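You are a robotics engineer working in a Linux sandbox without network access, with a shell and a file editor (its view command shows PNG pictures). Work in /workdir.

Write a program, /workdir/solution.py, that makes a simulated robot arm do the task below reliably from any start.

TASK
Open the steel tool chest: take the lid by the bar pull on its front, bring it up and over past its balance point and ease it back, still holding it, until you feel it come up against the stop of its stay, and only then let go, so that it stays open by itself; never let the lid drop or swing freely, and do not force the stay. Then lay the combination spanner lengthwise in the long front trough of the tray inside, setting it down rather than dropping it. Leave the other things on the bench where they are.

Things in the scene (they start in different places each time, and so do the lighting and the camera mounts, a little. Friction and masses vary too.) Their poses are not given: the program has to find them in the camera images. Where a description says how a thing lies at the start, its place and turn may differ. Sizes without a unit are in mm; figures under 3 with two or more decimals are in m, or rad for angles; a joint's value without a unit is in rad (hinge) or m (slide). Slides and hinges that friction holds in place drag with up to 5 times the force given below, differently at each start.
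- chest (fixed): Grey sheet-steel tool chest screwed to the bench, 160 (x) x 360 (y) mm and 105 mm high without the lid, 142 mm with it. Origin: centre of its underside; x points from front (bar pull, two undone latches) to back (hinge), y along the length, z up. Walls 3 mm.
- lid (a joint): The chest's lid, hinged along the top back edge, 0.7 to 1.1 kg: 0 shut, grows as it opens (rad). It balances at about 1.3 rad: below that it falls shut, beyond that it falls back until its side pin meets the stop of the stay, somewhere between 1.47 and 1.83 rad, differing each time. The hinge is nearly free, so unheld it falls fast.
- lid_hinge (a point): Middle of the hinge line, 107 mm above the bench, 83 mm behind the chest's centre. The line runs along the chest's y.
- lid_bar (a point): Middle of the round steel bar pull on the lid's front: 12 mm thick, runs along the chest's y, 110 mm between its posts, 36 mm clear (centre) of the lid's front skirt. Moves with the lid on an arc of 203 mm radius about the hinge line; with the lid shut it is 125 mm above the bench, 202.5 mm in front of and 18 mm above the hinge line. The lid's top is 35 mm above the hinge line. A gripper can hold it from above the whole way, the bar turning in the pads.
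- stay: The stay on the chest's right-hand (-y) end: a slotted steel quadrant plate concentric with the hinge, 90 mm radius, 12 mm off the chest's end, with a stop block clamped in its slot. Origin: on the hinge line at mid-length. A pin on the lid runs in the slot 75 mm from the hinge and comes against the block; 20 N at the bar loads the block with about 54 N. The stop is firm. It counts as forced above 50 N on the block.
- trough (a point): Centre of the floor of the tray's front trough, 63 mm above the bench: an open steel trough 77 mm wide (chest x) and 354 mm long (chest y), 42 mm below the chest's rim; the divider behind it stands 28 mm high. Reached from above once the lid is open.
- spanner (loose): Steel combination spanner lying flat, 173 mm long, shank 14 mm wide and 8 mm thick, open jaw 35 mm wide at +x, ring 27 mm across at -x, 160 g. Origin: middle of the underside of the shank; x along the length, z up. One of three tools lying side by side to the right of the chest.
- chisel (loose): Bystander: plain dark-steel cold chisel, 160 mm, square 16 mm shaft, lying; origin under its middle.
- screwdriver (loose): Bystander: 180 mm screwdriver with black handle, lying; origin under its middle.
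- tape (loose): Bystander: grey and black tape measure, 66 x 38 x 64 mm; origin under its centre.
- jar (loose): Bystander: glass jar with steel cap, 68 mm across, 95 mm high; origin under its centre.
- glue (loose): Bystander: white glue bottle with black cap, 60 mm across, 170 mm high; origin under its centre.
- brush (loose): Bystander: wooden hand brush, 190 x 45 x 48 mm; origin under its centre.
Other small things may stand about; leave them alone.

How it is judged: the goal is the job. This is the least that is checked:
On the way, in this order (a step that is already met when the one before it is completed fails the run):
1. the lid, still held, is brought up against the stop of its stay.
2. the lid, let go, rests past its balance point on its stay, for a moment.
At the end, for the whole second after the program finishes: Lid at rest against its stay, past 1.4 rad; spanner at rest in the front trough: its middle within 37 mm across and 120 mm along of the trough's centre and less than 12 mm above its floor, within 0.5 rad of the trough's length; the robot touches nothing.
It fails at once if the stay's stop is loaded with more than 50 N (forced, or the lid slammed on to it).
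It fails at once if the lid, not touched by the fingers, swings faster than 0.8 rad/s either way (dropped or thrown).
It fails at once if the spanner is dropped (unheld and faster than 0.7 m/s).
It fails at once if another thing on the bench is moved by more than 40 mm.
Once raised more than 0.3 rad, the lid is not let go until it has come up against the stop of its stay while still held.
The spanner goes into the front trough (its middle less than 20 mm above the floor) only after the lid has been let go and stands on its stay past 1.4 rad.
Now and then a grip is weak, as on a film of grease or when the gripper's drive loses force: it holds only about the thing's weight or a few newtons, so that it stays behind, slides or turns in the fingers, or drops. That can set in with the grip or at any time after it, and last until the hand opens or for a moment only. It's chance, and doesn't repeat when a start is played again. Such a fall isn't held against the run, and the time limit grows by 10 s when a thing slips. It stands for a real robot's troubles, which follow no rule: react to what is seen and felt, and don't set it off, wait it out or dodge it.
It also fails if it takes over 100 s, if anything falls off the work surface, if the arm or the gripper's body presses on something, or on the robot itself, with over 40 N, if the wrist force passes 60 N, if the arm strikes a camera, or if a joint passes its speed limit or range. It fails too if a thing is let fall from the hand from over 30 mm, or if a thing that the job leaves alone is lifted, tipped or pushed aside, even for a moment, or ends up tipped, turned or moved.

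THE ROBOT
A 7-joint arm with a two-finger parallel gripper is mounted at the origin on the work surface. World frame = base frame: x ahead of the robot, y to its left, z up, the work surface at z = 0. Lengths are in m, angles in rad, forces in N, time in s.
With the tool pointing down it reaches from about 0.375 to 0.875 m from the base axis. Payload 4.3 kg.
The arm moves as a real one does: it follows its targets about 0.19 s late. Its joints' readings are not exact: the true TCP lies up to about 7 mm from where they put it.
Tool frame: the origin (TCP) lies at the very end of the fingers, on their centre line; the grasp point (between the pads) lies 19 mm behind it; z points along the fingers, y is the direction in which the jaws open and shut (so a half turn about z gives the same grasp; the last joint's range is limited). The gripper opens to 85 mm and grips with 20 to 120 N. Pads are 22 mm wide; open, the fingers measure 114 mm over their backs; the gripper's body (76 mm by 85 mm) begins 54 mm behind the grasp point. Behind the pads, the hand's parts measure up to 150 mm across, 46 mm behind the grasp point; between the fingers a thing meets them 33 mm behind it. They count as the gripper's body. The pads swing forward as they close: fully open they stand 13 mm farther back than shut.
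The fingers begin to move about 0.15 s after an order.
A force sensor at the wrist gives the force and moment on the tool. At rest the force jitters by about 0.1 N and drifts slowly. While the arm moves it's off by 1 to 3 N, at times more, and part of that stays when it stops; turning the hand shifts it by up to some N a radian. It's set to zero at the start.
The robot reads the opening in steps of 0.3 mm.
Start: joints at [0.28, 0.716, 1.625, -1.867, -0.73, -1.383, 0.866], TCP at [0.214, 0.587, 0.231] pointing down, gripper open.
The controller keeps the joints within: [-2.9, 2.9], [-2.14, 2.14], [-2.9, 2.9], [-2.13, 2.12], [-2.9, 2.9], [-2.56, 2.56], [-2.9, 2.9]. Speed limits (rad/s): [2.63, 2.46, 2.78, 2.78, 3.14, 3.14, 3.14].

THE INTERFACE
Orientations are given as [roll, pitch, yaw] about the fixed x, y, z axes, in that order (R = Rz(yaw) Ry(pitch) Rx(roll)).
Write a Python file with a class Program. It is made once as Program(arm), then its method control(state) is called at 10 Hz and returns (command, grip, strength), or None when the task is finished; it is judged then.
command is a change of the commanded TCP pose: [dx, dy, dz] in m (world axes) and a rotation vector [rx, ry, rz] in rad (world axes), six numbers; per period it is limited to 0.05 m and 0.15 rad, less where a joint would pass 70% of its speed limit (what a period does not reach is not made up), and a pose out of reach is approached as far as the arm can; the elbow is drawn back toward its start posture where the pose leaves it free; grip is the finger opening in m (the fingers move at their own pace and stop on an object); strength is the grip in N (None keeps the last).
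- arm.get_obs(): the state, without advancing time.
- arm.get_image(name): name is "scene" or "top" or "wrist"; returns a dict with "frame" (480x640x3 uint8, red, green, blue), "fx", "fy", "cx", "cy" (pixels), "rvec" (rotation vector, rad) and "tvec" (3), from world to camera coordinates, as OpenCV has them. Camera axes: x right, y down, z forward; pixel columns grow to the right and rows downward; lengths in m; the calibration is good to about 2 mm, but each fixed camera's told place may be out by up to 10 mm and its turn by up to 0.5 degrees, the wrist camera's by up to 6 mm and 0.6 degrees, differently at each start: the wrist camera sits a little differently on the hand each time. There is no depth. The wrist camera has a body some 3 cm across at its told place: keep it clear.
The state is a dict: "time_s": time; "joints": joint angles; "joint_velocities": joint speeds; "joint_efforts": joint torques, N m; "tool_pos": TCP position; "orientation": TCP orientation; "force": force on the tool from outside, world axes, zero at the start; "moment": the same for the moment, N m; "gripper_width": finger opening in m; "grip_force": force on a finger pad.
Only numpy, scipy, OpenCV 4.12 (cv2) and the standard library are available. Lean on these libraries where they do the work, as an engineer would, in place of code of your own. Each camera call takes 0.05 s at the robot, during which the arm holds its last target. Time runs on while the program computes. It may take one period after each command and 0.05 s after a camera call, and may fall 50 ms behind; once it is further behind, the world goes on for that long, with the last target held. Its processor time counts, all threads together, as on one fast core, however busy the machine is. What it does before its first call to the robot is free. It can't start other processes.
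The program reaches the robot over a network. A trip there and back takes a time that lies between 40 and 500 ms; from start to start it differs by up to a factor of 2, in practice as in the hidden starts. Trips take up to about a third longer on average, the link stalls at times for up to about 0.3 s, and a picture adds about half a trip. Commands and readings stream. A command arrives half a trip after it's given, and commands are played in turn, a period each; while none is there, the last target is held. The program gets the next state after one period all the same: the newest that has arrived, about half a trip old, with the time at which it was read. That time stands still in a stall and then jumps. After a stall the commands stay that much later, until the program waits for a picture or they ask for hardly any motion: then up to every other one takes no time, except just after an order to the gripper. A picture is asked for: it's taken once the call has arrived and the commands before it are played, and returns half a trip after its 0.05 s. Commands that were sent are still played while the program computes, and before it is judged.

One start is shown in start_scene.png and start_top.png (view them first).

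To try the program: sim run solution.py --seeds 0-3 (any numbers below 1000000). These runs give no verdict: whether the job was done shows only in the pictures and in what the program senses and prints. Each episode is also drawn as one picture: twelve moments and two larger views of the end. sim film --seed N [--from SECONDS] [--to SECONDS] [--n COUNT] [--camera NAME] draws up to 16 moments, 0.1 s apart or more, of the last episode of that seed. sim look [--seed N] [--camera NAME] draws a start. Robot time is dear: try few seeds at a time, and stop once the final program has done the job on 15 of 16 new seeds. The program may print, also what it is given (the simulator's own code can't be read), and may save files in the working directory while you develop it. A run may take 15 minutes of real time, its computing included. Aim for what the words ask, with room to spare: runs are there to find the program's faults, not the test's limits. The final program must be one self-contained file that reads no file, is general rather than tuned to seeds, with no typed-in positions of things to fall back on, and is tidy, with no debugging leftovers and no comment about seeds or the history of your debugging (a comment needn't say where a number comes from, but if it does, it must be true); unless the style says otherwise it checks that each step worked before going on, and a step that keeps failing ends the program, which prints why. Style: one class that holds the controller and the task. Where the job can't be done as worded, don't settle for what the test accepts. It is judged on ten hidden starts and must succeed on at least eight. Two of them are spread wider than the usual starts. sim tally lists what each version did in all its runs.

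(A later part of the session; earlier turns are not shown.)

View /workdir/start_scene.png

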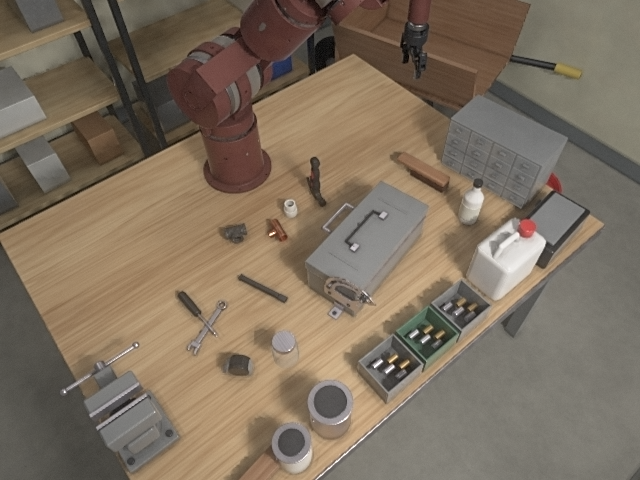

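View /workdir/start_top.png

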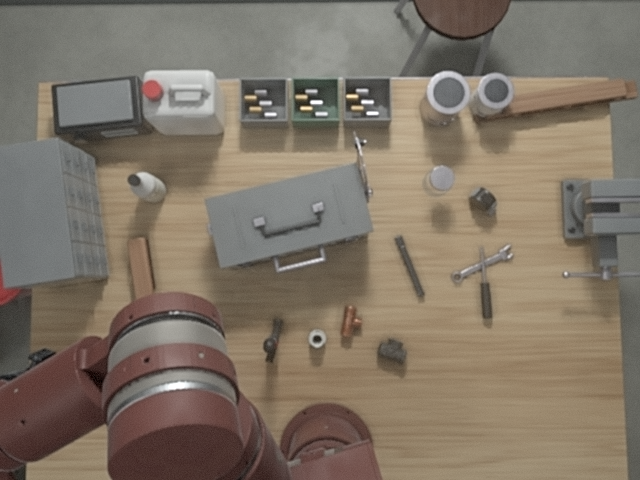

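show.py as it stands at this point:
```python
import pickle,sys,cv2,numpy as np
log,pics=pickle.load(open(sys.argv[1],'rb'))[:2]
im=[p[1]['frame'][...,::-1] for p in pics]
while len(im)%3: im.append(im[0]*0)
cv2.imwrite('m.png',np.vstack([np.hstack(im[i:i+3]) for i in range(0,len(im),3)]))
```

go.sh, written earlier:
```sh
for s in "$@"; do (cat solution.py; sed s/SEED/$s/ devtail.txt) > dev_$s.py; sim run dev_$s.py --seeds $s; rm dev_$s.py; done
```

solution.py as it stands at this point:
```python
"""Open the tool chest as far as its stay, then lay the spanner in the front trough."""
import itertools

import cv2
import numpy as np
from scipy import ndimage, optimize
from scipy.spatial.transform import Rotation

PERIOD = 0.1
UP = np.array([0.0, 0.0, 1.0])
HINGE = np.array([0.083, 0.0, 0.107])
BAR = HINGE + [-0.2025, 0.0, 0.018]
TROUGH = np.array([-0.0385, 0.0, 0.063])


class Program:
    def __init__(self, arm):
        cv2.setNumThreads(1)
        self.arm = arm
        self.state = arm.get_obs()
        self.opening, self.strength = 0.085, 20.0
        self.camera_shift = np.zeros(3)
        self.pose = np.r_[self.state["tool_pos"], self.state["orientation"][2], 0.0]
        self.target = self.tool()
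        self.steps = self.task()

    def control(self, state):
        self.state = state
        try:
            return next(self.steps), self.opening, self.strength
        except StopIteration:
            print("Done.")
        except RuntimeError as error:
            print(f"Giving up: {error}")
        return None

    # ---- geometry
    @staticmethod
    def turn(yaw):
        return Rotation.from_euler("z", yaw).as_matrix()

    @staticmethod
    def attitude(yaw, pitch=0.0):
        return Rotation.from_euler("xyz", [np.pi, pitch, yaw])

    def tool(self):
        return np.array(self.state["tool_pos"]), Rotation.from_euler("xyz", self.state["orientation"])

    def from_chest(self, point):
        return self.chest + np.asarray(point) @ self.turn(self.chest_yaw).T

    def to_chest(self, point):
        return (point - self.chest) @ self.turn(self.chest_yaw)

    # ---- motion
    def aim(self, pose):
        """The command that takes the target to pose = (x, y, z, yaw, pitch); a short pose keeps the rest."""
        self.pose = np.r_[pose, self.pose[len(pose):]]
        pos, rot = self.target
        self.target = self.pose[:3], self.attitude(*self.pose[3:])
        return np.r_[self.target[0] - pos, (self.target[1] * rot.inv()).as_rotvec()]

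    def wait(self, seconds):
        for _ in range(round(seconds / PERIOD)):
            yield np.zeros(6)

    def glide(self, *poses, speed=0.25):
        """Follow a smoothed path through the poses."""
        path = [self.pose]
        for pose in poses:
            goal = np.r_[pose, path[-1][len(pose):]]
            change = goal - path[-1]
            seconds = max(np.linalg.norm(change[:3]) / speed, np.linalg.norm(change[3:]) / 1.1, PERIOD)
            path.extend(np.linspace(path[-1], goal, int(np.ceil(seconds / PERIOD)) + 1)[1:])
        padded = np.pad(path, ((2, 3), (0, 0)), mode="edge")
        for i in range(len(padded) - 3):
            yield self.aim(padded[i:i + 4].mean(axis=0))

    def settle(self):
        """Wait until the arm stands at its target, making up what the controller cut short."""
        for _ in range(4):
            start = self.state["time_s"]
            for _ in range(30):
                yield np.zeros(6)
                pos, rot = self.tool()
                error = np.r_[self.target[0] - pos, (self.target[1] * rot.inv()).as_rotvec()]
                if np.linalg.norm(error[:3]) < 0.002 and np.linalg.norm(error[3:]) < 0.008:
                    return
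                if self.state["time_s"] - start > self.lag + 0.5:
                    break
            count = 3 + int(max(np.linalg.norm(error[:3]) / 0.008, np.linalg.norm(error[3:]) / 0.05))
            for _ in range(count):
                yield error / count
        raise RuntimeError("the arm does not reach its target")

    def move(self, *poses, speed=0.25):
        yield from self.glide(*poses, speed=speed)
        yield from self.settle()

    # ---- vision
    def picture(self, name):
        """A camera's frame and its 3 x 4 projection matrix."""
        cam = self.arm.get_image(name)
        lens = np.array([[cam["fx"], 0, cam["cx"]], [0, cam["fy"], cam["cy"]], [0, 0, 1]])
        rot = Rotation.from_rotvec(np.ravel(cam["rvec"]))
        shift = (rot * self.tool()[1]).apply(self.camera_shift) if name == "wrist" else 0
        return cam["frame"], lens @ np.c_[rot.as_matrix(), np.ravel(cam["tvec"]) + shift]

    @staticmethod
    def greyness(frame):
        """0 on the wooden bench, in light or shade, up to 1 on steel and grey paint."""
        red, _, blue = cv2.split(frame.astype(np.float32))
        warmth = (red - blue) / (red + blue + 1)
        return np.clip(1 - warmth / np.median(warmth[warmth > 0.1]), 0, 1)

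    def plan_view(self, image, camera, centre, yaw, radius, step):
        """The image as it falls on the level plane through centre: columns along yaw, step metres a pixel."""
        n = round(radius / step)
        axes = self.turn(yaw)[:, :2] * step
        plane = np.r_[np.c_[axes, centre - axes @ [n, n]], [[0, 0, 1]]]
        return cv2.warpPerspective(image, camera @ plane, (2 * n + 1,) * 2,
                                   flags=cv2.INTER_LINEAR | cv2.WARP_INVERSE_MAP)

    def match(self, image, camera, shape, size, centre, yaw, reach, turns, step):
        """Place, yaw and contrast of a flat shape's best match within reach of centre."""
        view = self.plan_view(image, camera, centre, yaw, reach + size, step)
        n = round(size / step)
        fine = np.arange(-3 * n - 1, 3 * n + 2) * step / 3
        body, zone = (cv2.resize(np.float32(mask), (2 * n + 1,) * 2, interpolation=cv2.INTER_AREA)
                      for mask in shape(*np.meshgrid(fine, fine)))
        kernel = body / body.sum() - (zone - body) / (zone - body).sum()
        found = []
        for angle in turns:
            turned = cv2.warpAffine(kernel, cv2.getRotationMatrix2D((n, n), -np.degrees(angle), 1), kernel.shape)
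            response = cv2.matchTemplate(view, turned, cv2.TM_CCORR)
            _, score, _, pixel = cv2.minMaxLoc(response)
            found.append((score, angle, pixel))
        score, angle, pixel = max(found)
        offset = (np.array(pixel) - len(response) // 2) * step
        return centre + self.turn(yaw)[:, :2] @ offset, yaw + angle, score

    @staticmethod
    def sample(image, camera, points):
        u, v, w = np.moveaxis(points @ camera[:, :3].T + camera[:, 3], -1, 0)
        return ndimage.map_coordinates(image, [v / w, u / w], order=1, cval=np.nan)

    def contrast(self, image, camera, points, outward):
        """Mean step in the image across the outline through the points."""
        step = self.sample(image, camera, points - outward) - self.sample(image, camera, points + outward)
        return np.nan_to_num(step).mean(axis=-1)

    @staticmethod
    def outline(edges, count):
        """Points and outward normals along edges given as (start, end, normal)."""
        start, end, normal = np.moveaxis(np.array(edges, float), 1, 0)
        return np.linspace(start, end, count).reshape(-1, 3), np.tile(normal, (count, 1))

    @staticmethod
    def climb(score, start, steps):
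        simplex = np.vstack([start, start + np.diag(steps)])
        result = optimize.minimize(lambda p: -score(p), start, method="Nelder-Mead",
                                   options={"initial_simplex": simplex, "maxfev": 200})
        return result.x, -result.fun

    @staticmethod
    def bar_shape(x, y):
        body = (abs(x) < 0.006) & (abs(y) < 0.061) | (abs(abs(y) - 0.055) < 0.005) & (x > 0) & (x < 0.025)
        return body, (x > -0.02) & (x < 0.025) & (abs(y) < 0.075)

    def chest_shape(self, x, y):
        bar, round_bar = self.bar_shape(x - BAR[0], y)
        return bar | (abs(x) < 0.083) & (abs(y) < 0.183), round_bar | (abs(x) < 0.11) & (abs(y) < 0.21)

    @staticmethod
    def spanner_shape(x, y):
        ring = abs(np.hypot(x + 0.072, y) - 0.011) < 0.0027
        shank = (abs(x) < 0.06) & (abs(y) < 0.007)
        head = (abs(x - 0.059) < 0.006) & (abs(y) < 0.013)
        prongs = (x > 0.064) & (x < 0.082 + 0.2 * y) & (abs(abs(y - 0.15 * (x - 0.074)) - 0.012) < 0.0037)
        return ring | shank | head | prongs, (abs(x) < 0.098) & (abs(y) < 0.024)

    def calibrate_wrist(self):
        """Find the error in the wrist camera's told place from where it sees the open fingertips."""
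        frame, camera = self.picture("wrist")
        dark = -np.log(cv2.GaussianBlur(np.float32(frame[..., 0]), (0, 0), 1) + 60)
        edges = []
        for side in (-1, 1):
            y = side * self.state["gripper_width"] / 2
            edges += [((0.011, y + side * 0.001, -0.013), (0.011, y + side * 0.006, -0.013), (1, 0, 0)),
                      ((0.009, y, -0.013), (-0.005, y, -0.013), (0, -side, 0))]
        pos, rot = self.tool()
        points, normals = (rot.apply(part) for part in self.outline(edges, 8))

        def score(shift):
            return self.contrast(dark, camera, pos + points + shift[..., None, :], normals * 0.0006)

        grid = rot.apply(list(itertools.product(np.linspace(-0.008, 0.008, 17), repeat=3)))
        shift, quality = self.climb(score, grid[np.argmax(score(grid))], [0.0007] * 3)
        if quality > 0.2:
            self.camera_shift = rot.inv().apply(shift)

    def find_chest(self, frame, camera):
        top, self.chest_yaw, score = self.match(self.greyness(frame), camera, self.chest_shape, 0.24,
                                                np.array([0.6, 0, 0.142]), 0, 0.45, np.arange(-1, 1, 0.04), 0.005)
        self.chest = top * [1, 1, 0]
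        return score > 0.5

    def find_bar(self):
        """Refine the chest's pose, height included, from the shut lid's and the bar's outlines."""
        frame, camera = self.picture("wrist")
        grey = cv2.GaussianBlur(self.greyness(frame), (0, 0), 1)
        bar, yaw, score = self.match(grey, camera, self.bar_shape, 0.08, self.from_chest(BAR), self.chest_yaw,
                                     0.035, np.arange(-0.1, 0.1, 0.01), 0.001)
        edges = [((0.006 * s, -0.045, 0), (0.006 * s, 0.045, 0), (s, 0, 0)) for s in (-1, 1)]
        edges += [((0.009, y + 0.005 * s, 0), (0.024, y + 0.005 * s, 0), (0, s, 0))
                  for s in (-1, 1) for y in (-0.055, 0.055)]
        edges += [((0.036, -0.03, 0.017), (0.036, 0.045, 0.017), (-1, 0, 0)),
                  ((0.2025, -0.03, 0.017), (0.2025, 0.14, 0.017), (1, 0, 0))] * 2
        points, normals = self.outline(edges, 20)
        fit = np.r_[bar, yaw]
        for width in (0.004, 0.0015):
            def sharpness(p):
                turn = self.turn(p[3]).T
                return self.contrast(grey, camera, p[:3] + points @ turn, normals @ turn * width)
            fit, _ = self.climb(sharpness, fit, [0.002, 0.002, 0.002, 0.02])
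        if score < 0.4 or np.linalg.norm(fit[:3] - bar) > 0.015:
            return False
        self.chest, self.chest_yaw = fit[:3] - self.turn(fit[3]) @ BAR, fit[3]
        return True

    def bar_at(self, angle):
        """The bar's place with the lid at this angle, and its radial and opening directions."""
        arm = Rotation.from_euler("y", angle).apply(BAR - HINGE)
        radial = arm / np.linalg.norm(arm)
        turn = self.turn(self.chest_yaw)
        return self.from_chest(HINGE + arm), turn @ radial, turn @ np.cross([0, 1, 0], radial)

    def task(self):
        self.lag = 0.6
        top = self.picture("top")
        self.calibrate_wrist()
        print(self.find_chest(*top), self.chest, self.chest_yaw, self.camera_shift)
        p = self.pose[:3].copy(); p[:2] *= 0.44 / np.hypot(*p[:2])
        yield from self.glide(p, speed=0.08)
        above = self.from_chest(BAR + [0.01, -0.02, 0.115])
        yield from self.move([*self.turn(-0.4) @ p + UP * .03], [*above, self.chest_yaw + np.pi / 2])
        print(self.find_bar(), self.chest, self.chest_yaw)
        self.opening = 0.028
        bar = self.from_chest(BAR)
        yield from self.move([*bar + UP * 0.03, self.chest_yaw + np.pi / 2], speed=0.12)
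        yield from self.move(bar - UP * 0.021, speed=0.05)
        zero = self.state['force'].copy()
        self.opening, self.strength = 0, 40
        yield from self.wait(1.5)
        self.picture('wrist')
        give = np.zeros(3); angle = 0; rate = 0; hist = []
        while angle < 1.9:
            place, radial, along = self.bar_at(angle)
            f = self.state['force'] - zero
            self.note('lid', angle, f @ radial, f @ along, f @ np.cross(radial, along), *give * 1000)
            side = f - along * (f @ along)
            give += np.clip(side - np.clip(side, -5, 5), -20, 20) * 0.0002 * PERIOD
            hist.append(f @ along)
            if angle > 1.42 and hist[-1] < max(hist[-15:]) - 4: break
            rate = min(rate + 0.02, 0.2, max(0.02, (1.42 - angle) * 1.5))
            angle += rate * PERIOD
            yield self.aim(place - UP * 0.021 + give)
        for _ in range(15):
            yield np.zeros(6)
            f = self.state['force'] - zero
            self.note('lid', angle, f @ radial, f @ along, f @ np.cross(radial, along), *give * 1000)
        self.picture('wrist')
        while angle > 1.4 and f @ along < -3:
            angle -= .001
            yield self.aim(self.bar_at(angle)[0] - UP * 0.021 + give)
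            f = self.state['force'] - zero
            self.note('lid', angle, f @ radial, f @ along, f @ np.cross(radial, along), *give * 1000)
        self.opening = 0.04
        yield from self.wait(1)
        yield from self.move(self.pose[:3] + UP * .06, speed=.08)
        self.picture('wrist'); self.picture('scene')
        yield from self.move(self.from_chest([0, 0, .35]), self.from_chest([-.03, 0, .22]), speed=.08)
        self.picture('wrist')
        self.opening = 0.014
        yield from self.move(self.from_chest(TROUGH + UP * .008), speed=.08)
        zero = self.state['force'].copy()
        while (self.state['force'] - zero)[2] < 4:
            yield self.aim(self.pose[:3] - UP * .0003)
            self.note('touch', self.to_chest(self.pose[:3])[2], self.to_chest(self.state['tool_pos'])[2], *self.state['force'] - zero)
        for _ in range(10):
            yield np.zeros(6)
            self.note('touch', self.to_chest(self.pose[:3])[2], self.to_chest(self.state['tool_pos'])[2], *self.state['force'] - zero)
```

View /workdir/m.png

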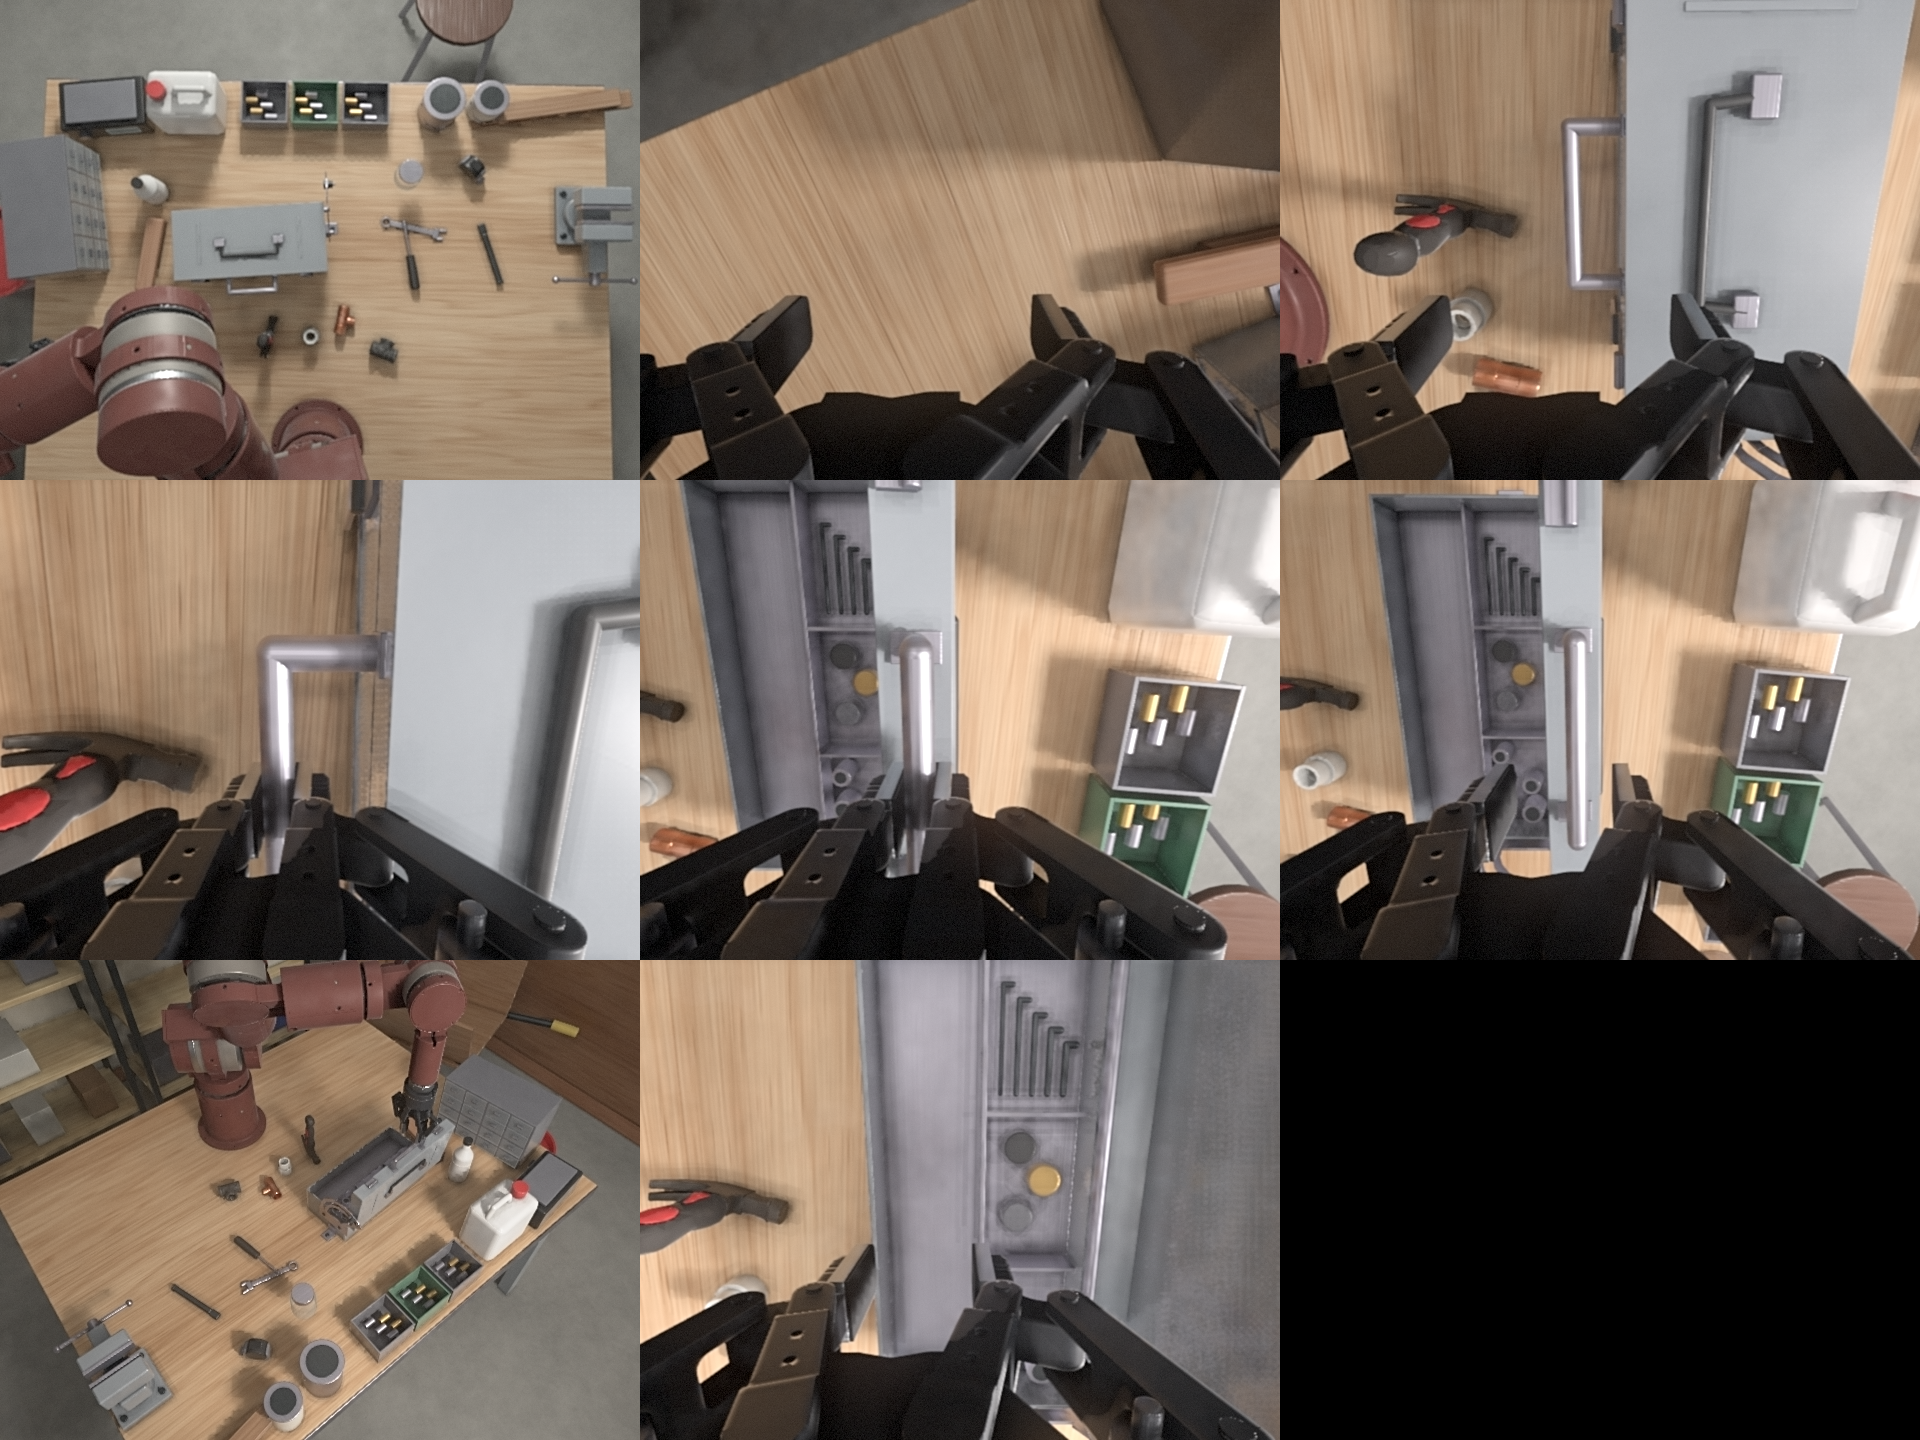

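```bash
cd /workdir; python3 - <<'E'
s=open('solution.py').read()
s=s[:s.index("    def bar_at(self")]
s=s.replace('''PERIOD = 0.1
UP = np.array([0.0, 0.0, 1.0])
HINGE = np.array([0.083, 0.0, 0.107])
BAR = HINGE + [-0.2025, 0.0, 0.018]
TROUGH = np.array([-0.0385, 0.0, 0.063])


class Program:
''','''PERIOD = 0.1
UP = np.array([0.0, 0.0, 1.0])

# Points in the chest's frame.
HINGE = np.array([0.083, 0.0, 0.107])
BAR = HINGE + [-0.2025, 0.0, 0.018]
TROUGH = np.array([-0.0385, 0.0, 0.063])
BESIDE_LID = -0.31      # chest y beyond which the hand can turn freely next to the open lid

OPEN, AJAR = 0.085, 0.028
BAR_DEPTH = 0.022       # of the bar behind the fingertips
CREEP_FROM = 1.435      # lid angle from which the stop is felt for
CREEP_RATE = 0.016      # rad/s
TOUCH_SPEED = 0.0012    # m/s; the arm is very stiff downward
SPANNER_TOP = 0.008
CARRY_HEIGHT = 0.215
MAP_RADIUS, MAP_STEP = 0.25, 0.001


class Program:
    """The task is a generator that yields one command a period. A pose is (x, y, z, yaw, pitch)."""

''')
s=s.replace('''        self.opening, self.strength = 0.085, 20.0
''','''        self.fresh = True
        self.opening, self.strength = OPEN, 20.0
        self.chest, self.chest_yaw = None, None
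''')
s=s.replace('''        self.state = state
        try''','''        self.fresh = state["time_s"] > self.state["time_s"]
        self.state = state
        try''')
s=s.replace("self.lag + 0.5","1.0")
s=s.replace('''    # ---- vision
''','''    def rest_force(self):
        """Pause and return the mean force, as a zero for what follows."""
        readings = []
        for _ in range(3):
            yield np.zeros(6)
            readings.append(self.state["force"])
        return np.mean(readings, axis=0)

    def fingers(self, opening, strength):
        """Order the fingers and wait until they stand still."""
        self.opening, self.strength = opening, strength
        yield from self.wait(0.5)
        widths = []
        while len(widths) < 3 or np.ptp(widths[-3:]) > 0.0005 and len(widths) < 20:
            yield np.zeros(6)
            if self.fresh:
                widths.append(self.state["gripper_width"])

    def holding(self):
        return self.state["gripper_width"] > 0.006

    def touch_down(self, height):
        """Lower the hand until it feels the surface that it should meet at this height."""
        zero = self.state["force"]
        while (gap := self.pose[2] - height - 0.0025) > 1e-4:
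            if np.linalg.norm(self.state["force"] - zero) > 15:
                yield self.aim(self.tool()[0] + UP * 0.003)
                return False
            yield self.aim(self.pose[:3] - UP * min(gap, 0.0006 + 0.25 * gap, 0.012) * self.fresh)
        yield from self.settle()
        readings = [(yield from self.rest_force())[2]]
        while self.state["force"][2] < min(np.median(readings[-10:]) + 3, zero[2] + 8):
            if self.pose[2] < height - 0.012:
                return False
            readings.append(self.state["force"][2])
            yield self.aim(self.pose[:3] - UP * TOUCH_SPEED * PERIOD * self.fresh)
        print("DBG touch", self.state["time_s"], height, self.pose[2], self.state["tool_pos"][2])
        yield self.aim(self.pose[:3] + UP * 0.0004)
        return True

    # ---- vision
''')
s+='''    def find_spanner_from_top(self, frame, camera):
        """Rough place and yaw of the spanner: the best thin, bright, grey match right of the chest."""
        grey = self.greyness(frame)
        blue = frame[..., 2].copy()
        bright = np.clip(3.0 * blue / (cv2.medianBlur(blue, 21) + 1.0) - 1.8, 0, 1)
        wide = ndimage.grey_dilation(ndimage.grey_opening(cv2.blur(grey, (5, 5)), 11), 7) > 0.45
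        centre = self.from_chest([-0.1, -0.47, SPANNER_TOP])
        place, yaw, score = self.match(np.float32(grey * bright * ~wide), camera, self.spanner_shape, 0.102, centre,
                                       self.chest_yaw, 0.37, np.radians(np.arange(0, 360, 5)), 0.003)
        print("DBG top", place, yaw, score)
        return place, yaw

    def find_spanner(self, grey, camera, place, yaw=None):
        """Place and yaw of the spanner's top face in a wrist picture; None if it isn't on the bench there."""
        if yaw is None:
            place, yaw, _ = self.match(grey, camera, self.spanner_shape, 0.102, place, 0, 0.18,
                                       np.radians(np.arange(0, 360, 4)), 0.002)
        place, yaw, score = self.match(grey, camera, self.spanner_shape, 0.102, place, yaw, 0.015,
                                       np.arange(-0.08, 0.081, 0.01), 0.001)
        print("DBG spanner", self.state["time_s"], place, yaw, score)
        if score < 0.45:
            return None
        edges = [((-0.055, 0.007 * s, 0), (0.05, 0.007 * s, 0), (0, s, 0)) for s in (-1, 1)]
        edges += [((0.053, 0.009 * s, 0), (0.053, 0.012 * s, 0), (-1, 0, 0)) for s in (-1, 1)]
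        edges += [((0.065, -0.006, 0), (0.065, 0.005, 0), (1, 0, 0))]
        points, normals = self.outline(edges, 12)
        rays = Rotation.from_euler("z", np.arange(0, 360, 15), degrees=True).apply([1, 0, 0])
        points = np.r_[points, rays * 0.0135 - [0.072, 0, 0], rays * 0.0085 - [0.072, 0, 0]]
        normals = np.r_[normals, rays, -rays]
        fit = self.fit_outline(grey, camera, points, normals, np.r_[place, yaw], [0.002, 0.001])
        print("DBG fit", fit)
        return (fit[:3], fit[3]) if np.linalg.norm(fit[:3] - place) < 0.015 else (place, yaw)

    # ---- the lid
    def bar_at(self, angle):
        """The bar's place with the lid at this angle, and its radial and opening directions."""
        arm = Rotation.from_euler("y", angle).apply(BAR - HINGE)
        radial = arm / np.linalg.norm(arm)
        turn = self.turn(self.chest_yaw)
        return self.from_chest(HINGE + arm), turn @ radial, turn @ np.cross([0, 1, 0], radial)

    def fold_elbow(self):
        """Draw the hand straight in, which swings the elbow to the side from which the arm reaches close by."""
        x, y, z = self.pose[:3]
        near = np.array([x, y, 0]) * 0.44 / np.hypot(x, y) + UP * z
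        yield from self.glide(near, speed=0.09)
        return self.turn(-0.4) @ near + UP * 0.03

    def grasp_bar(self, *via):
        above = self.from_chest(BAR + [0.01, -0.02, 0.115])
        self.opening = OPEN
        yield from self.move(*via, [*above, self.chest_yaw + np.pi / 2])
        yield from self.wait(0.2)
        if not self.find_bar():
            return False
        self.opening = AJAR
        bar = self.from_chest(BAR)
        yield from self.move([*bar + UP * 0.025, self.chest_yaw + np.pi / 2], speed=0.12)
        yield from self.move(bar - UP * BAR_DEPTH, speed=0.06)
        yield from self.fingers(0, 25)
        print("DBG bar", self.state["time_s"], self.chest, self.chest_yaw, self.state["gripper_width"], self.state["force"])
        return self.holding() and self.state["gripper_width"] < 0.016

    def swing_lid(self, zero):
        """Lead the bar along its arc until the stop is felt; False if the bar gets away."""
        angle = rate = give = 0.0
        angles, drags = [], []
        pressed = strained = 0
        while pressed < 5:
            if not self.holding():
                return False
            _, radial, along = self.bar_at(angle)
            force = self.state["force"] - zero
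            strained = strained + 1 if np.linalg.norm(force) > 38 else 0
            if strained > 30:
                raise RuntimeError("the lid jams")
            if angle > 1.9:
                raise RuntimeError("the stop of the stay was not felt")

            # Yield a little to radial force: the bar rolls in the pads as it turns.
            push = force @ radial
            give = np.clip(give + (push - np.clip(push, -6, 6)) * 0.0002 * PERIOD, -0.004, 0.004)

            # The stop shows as a rise of the drag over what it was a few millimetres earlier.
            angles.append(angle)
            drags.append(-force @ along)
            load = 0.0
            if angle < CREEP_FROM:
                rate = min(rate + 0.03, 0.25, CREEP_RATE + 1.5 * (CREEP_FROM - angle))
            else:
                earlier = abs(np.array(angles) - angle + 0.028) < 0.016
                load = drags[-1] - np.median(np.array(drags)[earlier])
                rate = CREEP_RATE * np.interp(load, [1.2, 2.5, 5, 7, 10], [1, 0.35, 0, 0, -0.5])
                pressed = pressed + self.fresh if load > 4 else 0
            self.note("lid", angle, push, drags[-1], load, give * 1000)  # DBG
            if strained:
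                rate = 0.0
            elif not self.fresh:
                rate *= 0.5 * (angle < CREEP_FROM)
            angle += rate * PERIOD
            yield self.aim(self.bar_at(angle)[0] + radial * give - UP * BAR_DEPTH)
        print(f"Felt the stop at {angle:.2f} rad.")
        return True

    def lid_stands_open(self, bar):
        """Whether the wrist camera finds the bar again where the hand left it."""
        frame, camera = self.picture("wrist")
        return True

    def open_lid(self):
        via = [(yield from self.fold_elbow())]
        for _ in range(4):
            zero = self.state["force"]
            at_stop = (yield from self.grasp_bar(*via)) and (yield from self.swing_lid(zero))
            via = []
            bar = self.pose[:3] + UP * BAR_DEPTH
            yield from self.fingers(AJAR, 25)
            yield from self.move(bar + UP * 0.035, speed=0.1)
            if at_stop and self.lid_stands_open(bar):
                return
            print("The lid is not open; trying again.")
        raise RuntimeError("the lid could not be brought to its stop")

    # ---- planning the spanner's grasp
    def survey(self, grey, camera, top, place, yaw):
        """What surrounds the spanner, mapped in its frame.

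        Returns the solid obstacles and the screwdriver's shaft, each as a list of (height, signed
        distance map), and the direction in which the shaft points if it reaches over the spanner.
        """
        top_frame, top_camera, top_offset = top
        ticks = np.arange(-round(MAP_RADIUS / MAP_STEP), round(MAP_RADIUS / MAP_STEP) + 1) * MAP_STEP
        x, y = np.meshgrid(ticks, ticks)
        cx, cy, _ = np.moveaxis(self.to_chest(place + np.dstack([x, y, 0 * x]) @ self.turn(yaw).T), -1, 0)

        def distance(mask):
            return np.minimum(cv2.distanceTransform(np.uint8(~mask), cv2.DIST_L2, 5) * MAP_STEP, 1)

        def wider_than(mask, width):
            return distance(distance(~mask) > width / 2) <= width / 2

        def view(image, source, centre):
            return self.plan_view(np.float32(image), source, centre, yaw, MAP_RADIUS, MAP_STEP)

        red = top_frame[..., 0].copy()
        things = (self.greyness(top_frame) > 0.4) | (red < 0.55 * cv2.medianBlur(red, 51))
        things = ndimage.binary_closing(things)
        low, middling, tall = (view(things, top_camera, place + top_offset + UP * z) > 0.5 for z in (0, 0.05, 0.087))
        off_chest = (abs(cx) > 0.14) | (cy < -0.205)
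        unhidden = np.zeros(grey.shape)
        unhidden[:270] = unhidden[:350, 205:355] = 1
        seen = view(unhidden, camera, place) > 0.99
        steel = view(grey, camera, place + UP * 0.003) > 0.33
        from_spanner = distance(self.spanner_shape(x, y)[0])
        low = np.where(seen, steel & (from_spanner > 0.0035), low & (from_spanner > 0.009))
        # Seen aslant by the wrist camera, tall things cover bench that is free.
        low &= distance(view(things, top_camera, place + top_offset) > 0.15) < 0.008
        thick = wider_than(low, 0.009)
        thin = steel & seen & (from_spanner > 0.0035) & (distance(wider_than(steel & (from_spanner > 0.0035), 0.009)) > 0.004)
        thin = wider_than(thin, 0.002)

        pointing = None
        labels, count = ndimage.label(thin)
        pieces = [labels == i for i in np.unique(labels[thin & (from_spanner < 0.007)])]
        piece = max(pieces, key=np.sum, default=np.zeros_like(thin))
        if piece.sum() > 60:
            dx, dy, x0, y0 = cv2.fitLine(np.float32(np.c_[x[piece], y[piece]]), cv2.DIST_L2, 0, 0.01, 0.01).ravel()
            ahead, aside = (x - x0) * dx + (y - y0) * dy, abs((y - y0) * dx - (x - x0) * dy)
            sense = np.sign(ahead[piece][np.argmin(from_spanner[piece])])
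            pointing = sense * np.array([dx, dy, 0])
            thin |= (aside < 0.003) & (from_spanner < 0.005) & (abs(ahead) < 0.075)

        solids = [(0.025, distance(thick) < 0.004),
                  (0.066, wider_than(middling, 0.028) & off_chest),
                  (0.097, wider_than(tall, 0.055) & off_chest),
                  (0.107, (abs(cx) < 0.088) & (abs(cy) < 0.183)),
                  (0.2, (abs(cx - HINGE[0]) < 0.092) & (abs(cy + 0.19) < 0.016)),
                  (0.29, (abs(cx - 0.115) < 0.055) & (abs(cy) < 0.185))]
        solids = [(height, distance(mask) - distance(~mask)) for height, mask in solids]
        self.dbg = (solids, thin, from_spanner)  # DBG
        return solids, [(0.016, distance(thin) - distance(~thin))], pointing

    @staticmethod
    def clearance(obstacles, points):
        """Least distance of each set of points (spanner's frame, z above the bench) from the obstacles."""
        pixels = [(points[..., axis] + MAP_RADIUS) / MAP_STEP for axis in (1, 0)]
        gaps = [np.maximum(ndimage.map_coordinates(field, pixels, order=0, mode="nearest"), points[..., 2] - height)
                for height, field in obstacles]
        return np.min(gaps, axis=(0, -1))

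    @staticmethod
    def hand_points():
        """Points on the fingertips and on the rest of the hand, jaws ajar, in the tool's frame."""
        def section(back, half_x, half_y, x=0.0, y=0.0):
            return [(x + i * half_x, y + j * half_y, -back) for i in (-1, 0, 1) for j in (-1, -0.6, 0.6, 1)]

        tips = section(0, 0.011, AJAR / 2 + 0.008) + section(0.02, 0.011, AJAR / 2 + 0.015)
        body = (section(0.045, 0.018, AJAR / 2 + 0.032) + section(0.065, 0.014, 0.059) + section(0.085, 0.014, 0.07)
                + section(0.073, 0.038, 0.043) + section(0.125, 0.018, 0.018, 0.067, 0.016)
                + section(0.2, 0.04, 0.04) + section(0.3, 0.09, 0.09))
        return np.array(tips), np.array(body)

    def plan_grasp(self, solids, shaft, pointing, place, yaw):
        """Choose where along the shank to grip, the hand's yaw and pitch, and how to slide the spanner free."""
        x, y = np.meshgrid(np.arange(-0.088, 0.088, 0.003), np.arange(-0.018, 0.0181, 0.003))
        shape = self.spanner_shape(x, y)[0]
        rim = shape & ~ndimage.binary_erosion(shape)
        spanner = np.c_[x[rim], y[rim], 0 * x[rim]]
        stages = np.linspace(0, 1, 6)[:, None, None]

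        def shortfall(gap, wanted):
            return np.maximum(1 - gap / wanted, 0) ** 2

        slides = [(0.0, np.zeros(3))]
        if pointing is not None:
            slides = []
            for veer in np.linspace(-1.5, 1.5, 13):
                shifts = np.arange(0.004, 0.11, 0.003)[:, None] * (self.turn(veer) @ pointing)
                free = np.flatnonzero(self.clearance(shaft, spanner + shifts[:, None]) > 0.007)
                if free.size:
                    shift = shifts[free[0]]
                    gap = self.clearance(solids, spanner + stages[1:] * shift).min()
                    slides.append((shortfall(gap, 0.005) + np.linalg.norm(shift) * (1 + 5 * abs(veer)), shift))
            if not slides:
                raise RuntimeError("the spanner cannot be drawn out from under the screwdriver")
            slides = sorted(slides, key=lambda slide: slide[0])[:5]

        tips, body = self.hand_points()
        offsets = np.arange(-0.044, 0.0381, 0.002)
        grips = offsets[:, None, None, None] * np.array([1, 0, 0])
        bearing = np.arctan2(place[1], place[0])
        options = []
        for half_turns, pitch, (cost, shift) in itertools.product(range(-4, 3), (0, -0.2, 0.2, -0.35, 0.35), slides):
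            hand_yaw = yaw + half_turns * np.pi
            if not -1.6 < hand_yaw - bearing < 2.6:     # the last joint's range
                continue
            rot = self.attitude(half_turns * np.pi, pitch)
            way = grips + (stages if shift.any() else stages[:1]) * shift
            tip_gap = self.clearance(solids + shaft, rot.apply(tips) + way).min(axis=1)
            body_gap = self.clearance(solids, rot.apply(body) + way).min(axis=1)
            costs = (cost + shortfall(tip_gap, 0.008) + 2 * shortfall(body_gap, 0.016) + 60 * offsets ** 2
                     + 0.6 * abs(pitch) + 0.02 * abs(hand_yaw - self.chest_yaw - 0.8))
            i = np.argmin(costs)
            options.append((costs[i], tip_gap[i], body_gap[i], offsets[i], hand_yaw, pitch, shift))
        _, tip_gap, body_gap, offset, hand_yaw, pitch, shift = min(options, key=lambda option: option[0])
        print("DBG plan", np.array([_, tip_gap, body_gap, offset, hand_yaw, pitch]), shift, pointing)
        if min(tip_gap, body_gap) < -0.004:
            raise RuntimeError("there is no room for the hand at the spanner")
        return offset, hand_yaw, pitch, self.turn(yaw) @ shift

    # ---- the spanner
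    def beside_lid(self, point, height):
        """The nearest place to the point, at this height, where the hand is clear of the open lid."""
        x, y, _ = self.to_chest(point)
        return self.from_chest([x, min(y, BESIDE_LID), height])

    def pick_spanner(self, guess, top):
        """Find the spanner near the guess and lift it. Returns the grip's offset along the hand's x and the
        fingertips' height over the spanner's underside, or None if the spanner is not in the hand."""
        frame, camera = self.picture("wrist")
        grey = self.greyness(frame)
        found = self.find_spanner(grey, camera, guess)
        if found is None:
            raise RuntimeError("the spanner is not to be seen on the bench")
        place, yaw = found
        if len(top) == 2:
            top.append(guess - place)
        offset, hand_yaw, pitch, slide = self.plan_grasp(*self.survey(grey, camera, top, place, yaw), place, yaw)

        over = (place + self.turn(yaw)[:, 0] * offset)[:2]
        self.opening = 0.06
        yield from self.move([*self.pose[:3], hand_yaw], [*over, 0.2, hand_yaw, pitch], [*over, 0.125], speed=0.15)
        yield from self.wait(0.2)
        frame, camera = self.picture("wrist")
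        place, new_yaw = self.find_spanner(self.greyness(frame), camera, place, yaw) or found
        grip = place + self.turn(new_yaw)[:, 0] * offset
        self.opening = AJAR
        yield from self.glide([*grip[:2], 0.12, hand_yaw + new_yaw - yaw])
        corner = 0.011 * abs(np.sin(pitch))
        if (yield from self.touch_down(grip[2] - SPANNER_TOP + corner)):
            yield from self.glide(self.pose[:3] + UP * 0.002)
            zero = yield from self.rest_force()
            if slide.any():
                yield from self.fingers(0, 25)
                yield from self.slide(slide, zero)
            yield from self.fingers(0, 70)
            print("DBG grip", self.state["time_s"], self.state["gripper_width"], self.state["force"] - zero)
            yield from self.glide(self.pose[:3] + UP * 0.02, speed=0.05)
        yield from self.glide([*self.pose[:2], CARRY_HEIGHT], speed=0.18)
        return (offset * np.cos(hand_yaw - yaw), corner + 0.001) if self.holding() else None

    def slide(self, shift, zero):
        """Draw the held spanner along the bench, pressing lightly so that it lifts nothing that lies over it."""
        count = int(np.linalg.norm(shift) / 0.002) + 1
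        for i in range(count + 4):
            press = (self.state["force"] - zero)[2]
            self.note("slide", *(self.state["force"] - zero), self.pose[2], self.state["tool_pos"][2])  # DBG
            yield self.aim(self.pose[:3] + shift / count * (i < count) + UP * np.clip(press - 6, -6, 6) * 1e-5)

    def lay_spanner(self, offset, height):
        """Carry the spanner to the trough and set it down."""
        yaw = self.chest_yaw + np.pi / 2
        x, y, _ = self.to_chest(self.pose[:3])
        front = min(x, -0.08)
        gate = self.from_chest([front, min(y, -0.2), CARRY_HEIGHT])
        over = self.from_chest([TROUGH[0], offset, CARRY_HEIGHT])
        turned = self.from_chest([-0.08, -0.15, CARRY_HEIGHT])
        yield from self.move(gate, [*turned, yaw], over, over - UP * 0.07, speed=0.2)
        if not self.holding():
            return
        yield from self.touch_down(self.from_chest(TROUGH)[2] + height)
        yield from self.fingers(AJAR, 25)
        yield from self.glide([*self.pose[:2], 0.13], speed=0.12)
        self.opening = OPEN
        yield from self.move([*self.from_chest([TROUGH[0], -0.03, CARRY_HEIGHT]), yaw, 0], speed=0.15)
        self.picture("wrist")

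    def task(self):
        top = list(self.picture("top"))
        self.calibrate_wrist()
        if not self.find_chest(*top):
            raise RuntimeError("the chest is not to be seen")
        guess, _ = self.find_spanner_from_top(*top)
        yield from self.open_lid()

        # Come down while still far out: folding the elbow with the hand high swings it to the wrong side.
        look = self.beside_lid(guess - self.turn(self.chest_yaw)[:, 0] * 0.03, CARRY_HEIGHT)
        far = look * max(1, 0.6 / np.hypot(*look[:2]))
        x = self.to_chest(self.pose[:3])[0]
        yield from self.glide([*self.from_chest([x, BESIDE_LID, self.pose[2]]), self.chest_yaw + 0.5],
                              [*self.beside_lid(far, 0.2), self.chest_yaw], speed=0.3)
        self.opening = OPEN
        yield from self.move([*look[:2], 0.2], speed=0.1)
        yield from self.wait(0.2)
        hold = yield from self.pick_spanner(guess, top)
        if hold:
            yield from self.lay_spanner(*hold)
'''
s=s.replace('''        fit = np.r_[bar, yaw]
        for width in (0.004, 0.0015):
            def sharpness(p):
                turn = self.turn(p[3]).T
                return self.contrast(grey, camera, p[:3] + points @ turn, normals @ turn * width)
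            fit, _ = self.climb(sharpness, fit, [0.002, 0.002, 0.002, 0.02])
''','''        fit = self.fit_outline(grey, camera, points, normals, np.r_[bar, yaw], [0.004, 0.0015])
''')
s=s.replace('''    @staticmethod
    def bar_shape''','''    def fit_outline(self, image, camera, points, normals, pose, widths):
        """Refine an outline's (x, y, z, yaw), looking across its edges over each of the widths in turn."""
        for width in widths:
            def sharpness(p):
                turn = self.turn(p[3]).T
                return self.contrast(image, camera, p[:3] + points @ turn, normals @ turn * width)
            pose, _ = self.climb(sharpness, pose, [0.002, 0.002, 0.002, 0.02])
        return pose

    @staticmethod
    def bar_shape''')
open('solution.py','w').write(s)
E
cat > notes.py <<'E'
import pickle,numpy as np,sys
np.set_printoptions(suppress=True, precision=4, linewidth=170)
for sd in sys.argv[1:]:
    l,p,n=pickle.load(open(f'data/run_{sd}.pkl','rb'))
    L=np.array([x[1:] for x in n if x[0]=='lid'])
    c=L[L[:,3]>1.435]
    print(sd,'push range',L[:,4].min().round(1),L[:,4].max().round(1),'free load max',c[:-14,6].max().round(1) if len(c)>14 else None,'end t',L[-1,0])
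    print('  load',c[-14:,6].round(1),'drag',c[:,5].max().round(1) if len(c) else None)
    F=np.array([np.linalg.norm(s['force']) for s in l]);T=np.array([s['time_s'] for s in l])
    print('  F/2s',[int(F[(T>=t)&(T<t+2)].max()) for t in np.arange(0,T[-1],2)])
    S=np.array([x[1:] for x in n if x[0]=='slide'])
    if len(S): print('  slide fz',S[:,5].round(0),'\n  z',(S[:,7]*1000).round(1))
E
bash go.sh 56; python3 notes.py 56; python3 show.py data/run_56.pkl; sim tally | tail -2
```

View /workdir/m.png

```text
seed 56: stopped at 17.81 s: the force at the wrist passed 60 N (17.81 s, 0.15 s of it while the program computed)
  peaks (forces smoothed over 0.04 s; joint_speed as a share of its limit): {'wrist_N': 60.41, 'joint_speed': 0.48}
  printed:
    DBG top [ 0.5216 -0.2574  0.008 ] 4.119724354387526 0.4518352746963501
    DBG bar 10.6167 [0.6105 0.0554 0.0006] 0.30991958960325744 0.011286000000000001 [-3.5333  0.1247 22.2109]
seed 56 drawn, picture: /workdir/pics/film_6_56.png
1 run
version 4, dev_56.py: 1 runs, on seeds 56; peak wrist force 60 N, highest fall 0 mm, largest shift of a thing to be left alone 0 mm
The program as it stands hasn't run.
Traceback (most recent call last):
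  File "/workdir/notes.py", line 4, in <module>
    l,p,n=pickle.load(open(f'data/run_{sd}.pkl','rb'))
                      ~~~~^^^^^^^^^^^^^^^^^^^^^^^^^^^
FileNotFoundError: [Errno 2] No such file or directory: 'data/run_56.pkl'
Traceback (most recent call last):
  File "/workdir/show.py", line 2, in <module>
    log,pics=pickle.load(open(sys.argv[1],'rb'))[:2]
                         ~~~~^^^^^^^^^^^^^^^^^^
FileNotFoundError: [Errno 2] No such file or directory: 'data/run_56.pkl'
```

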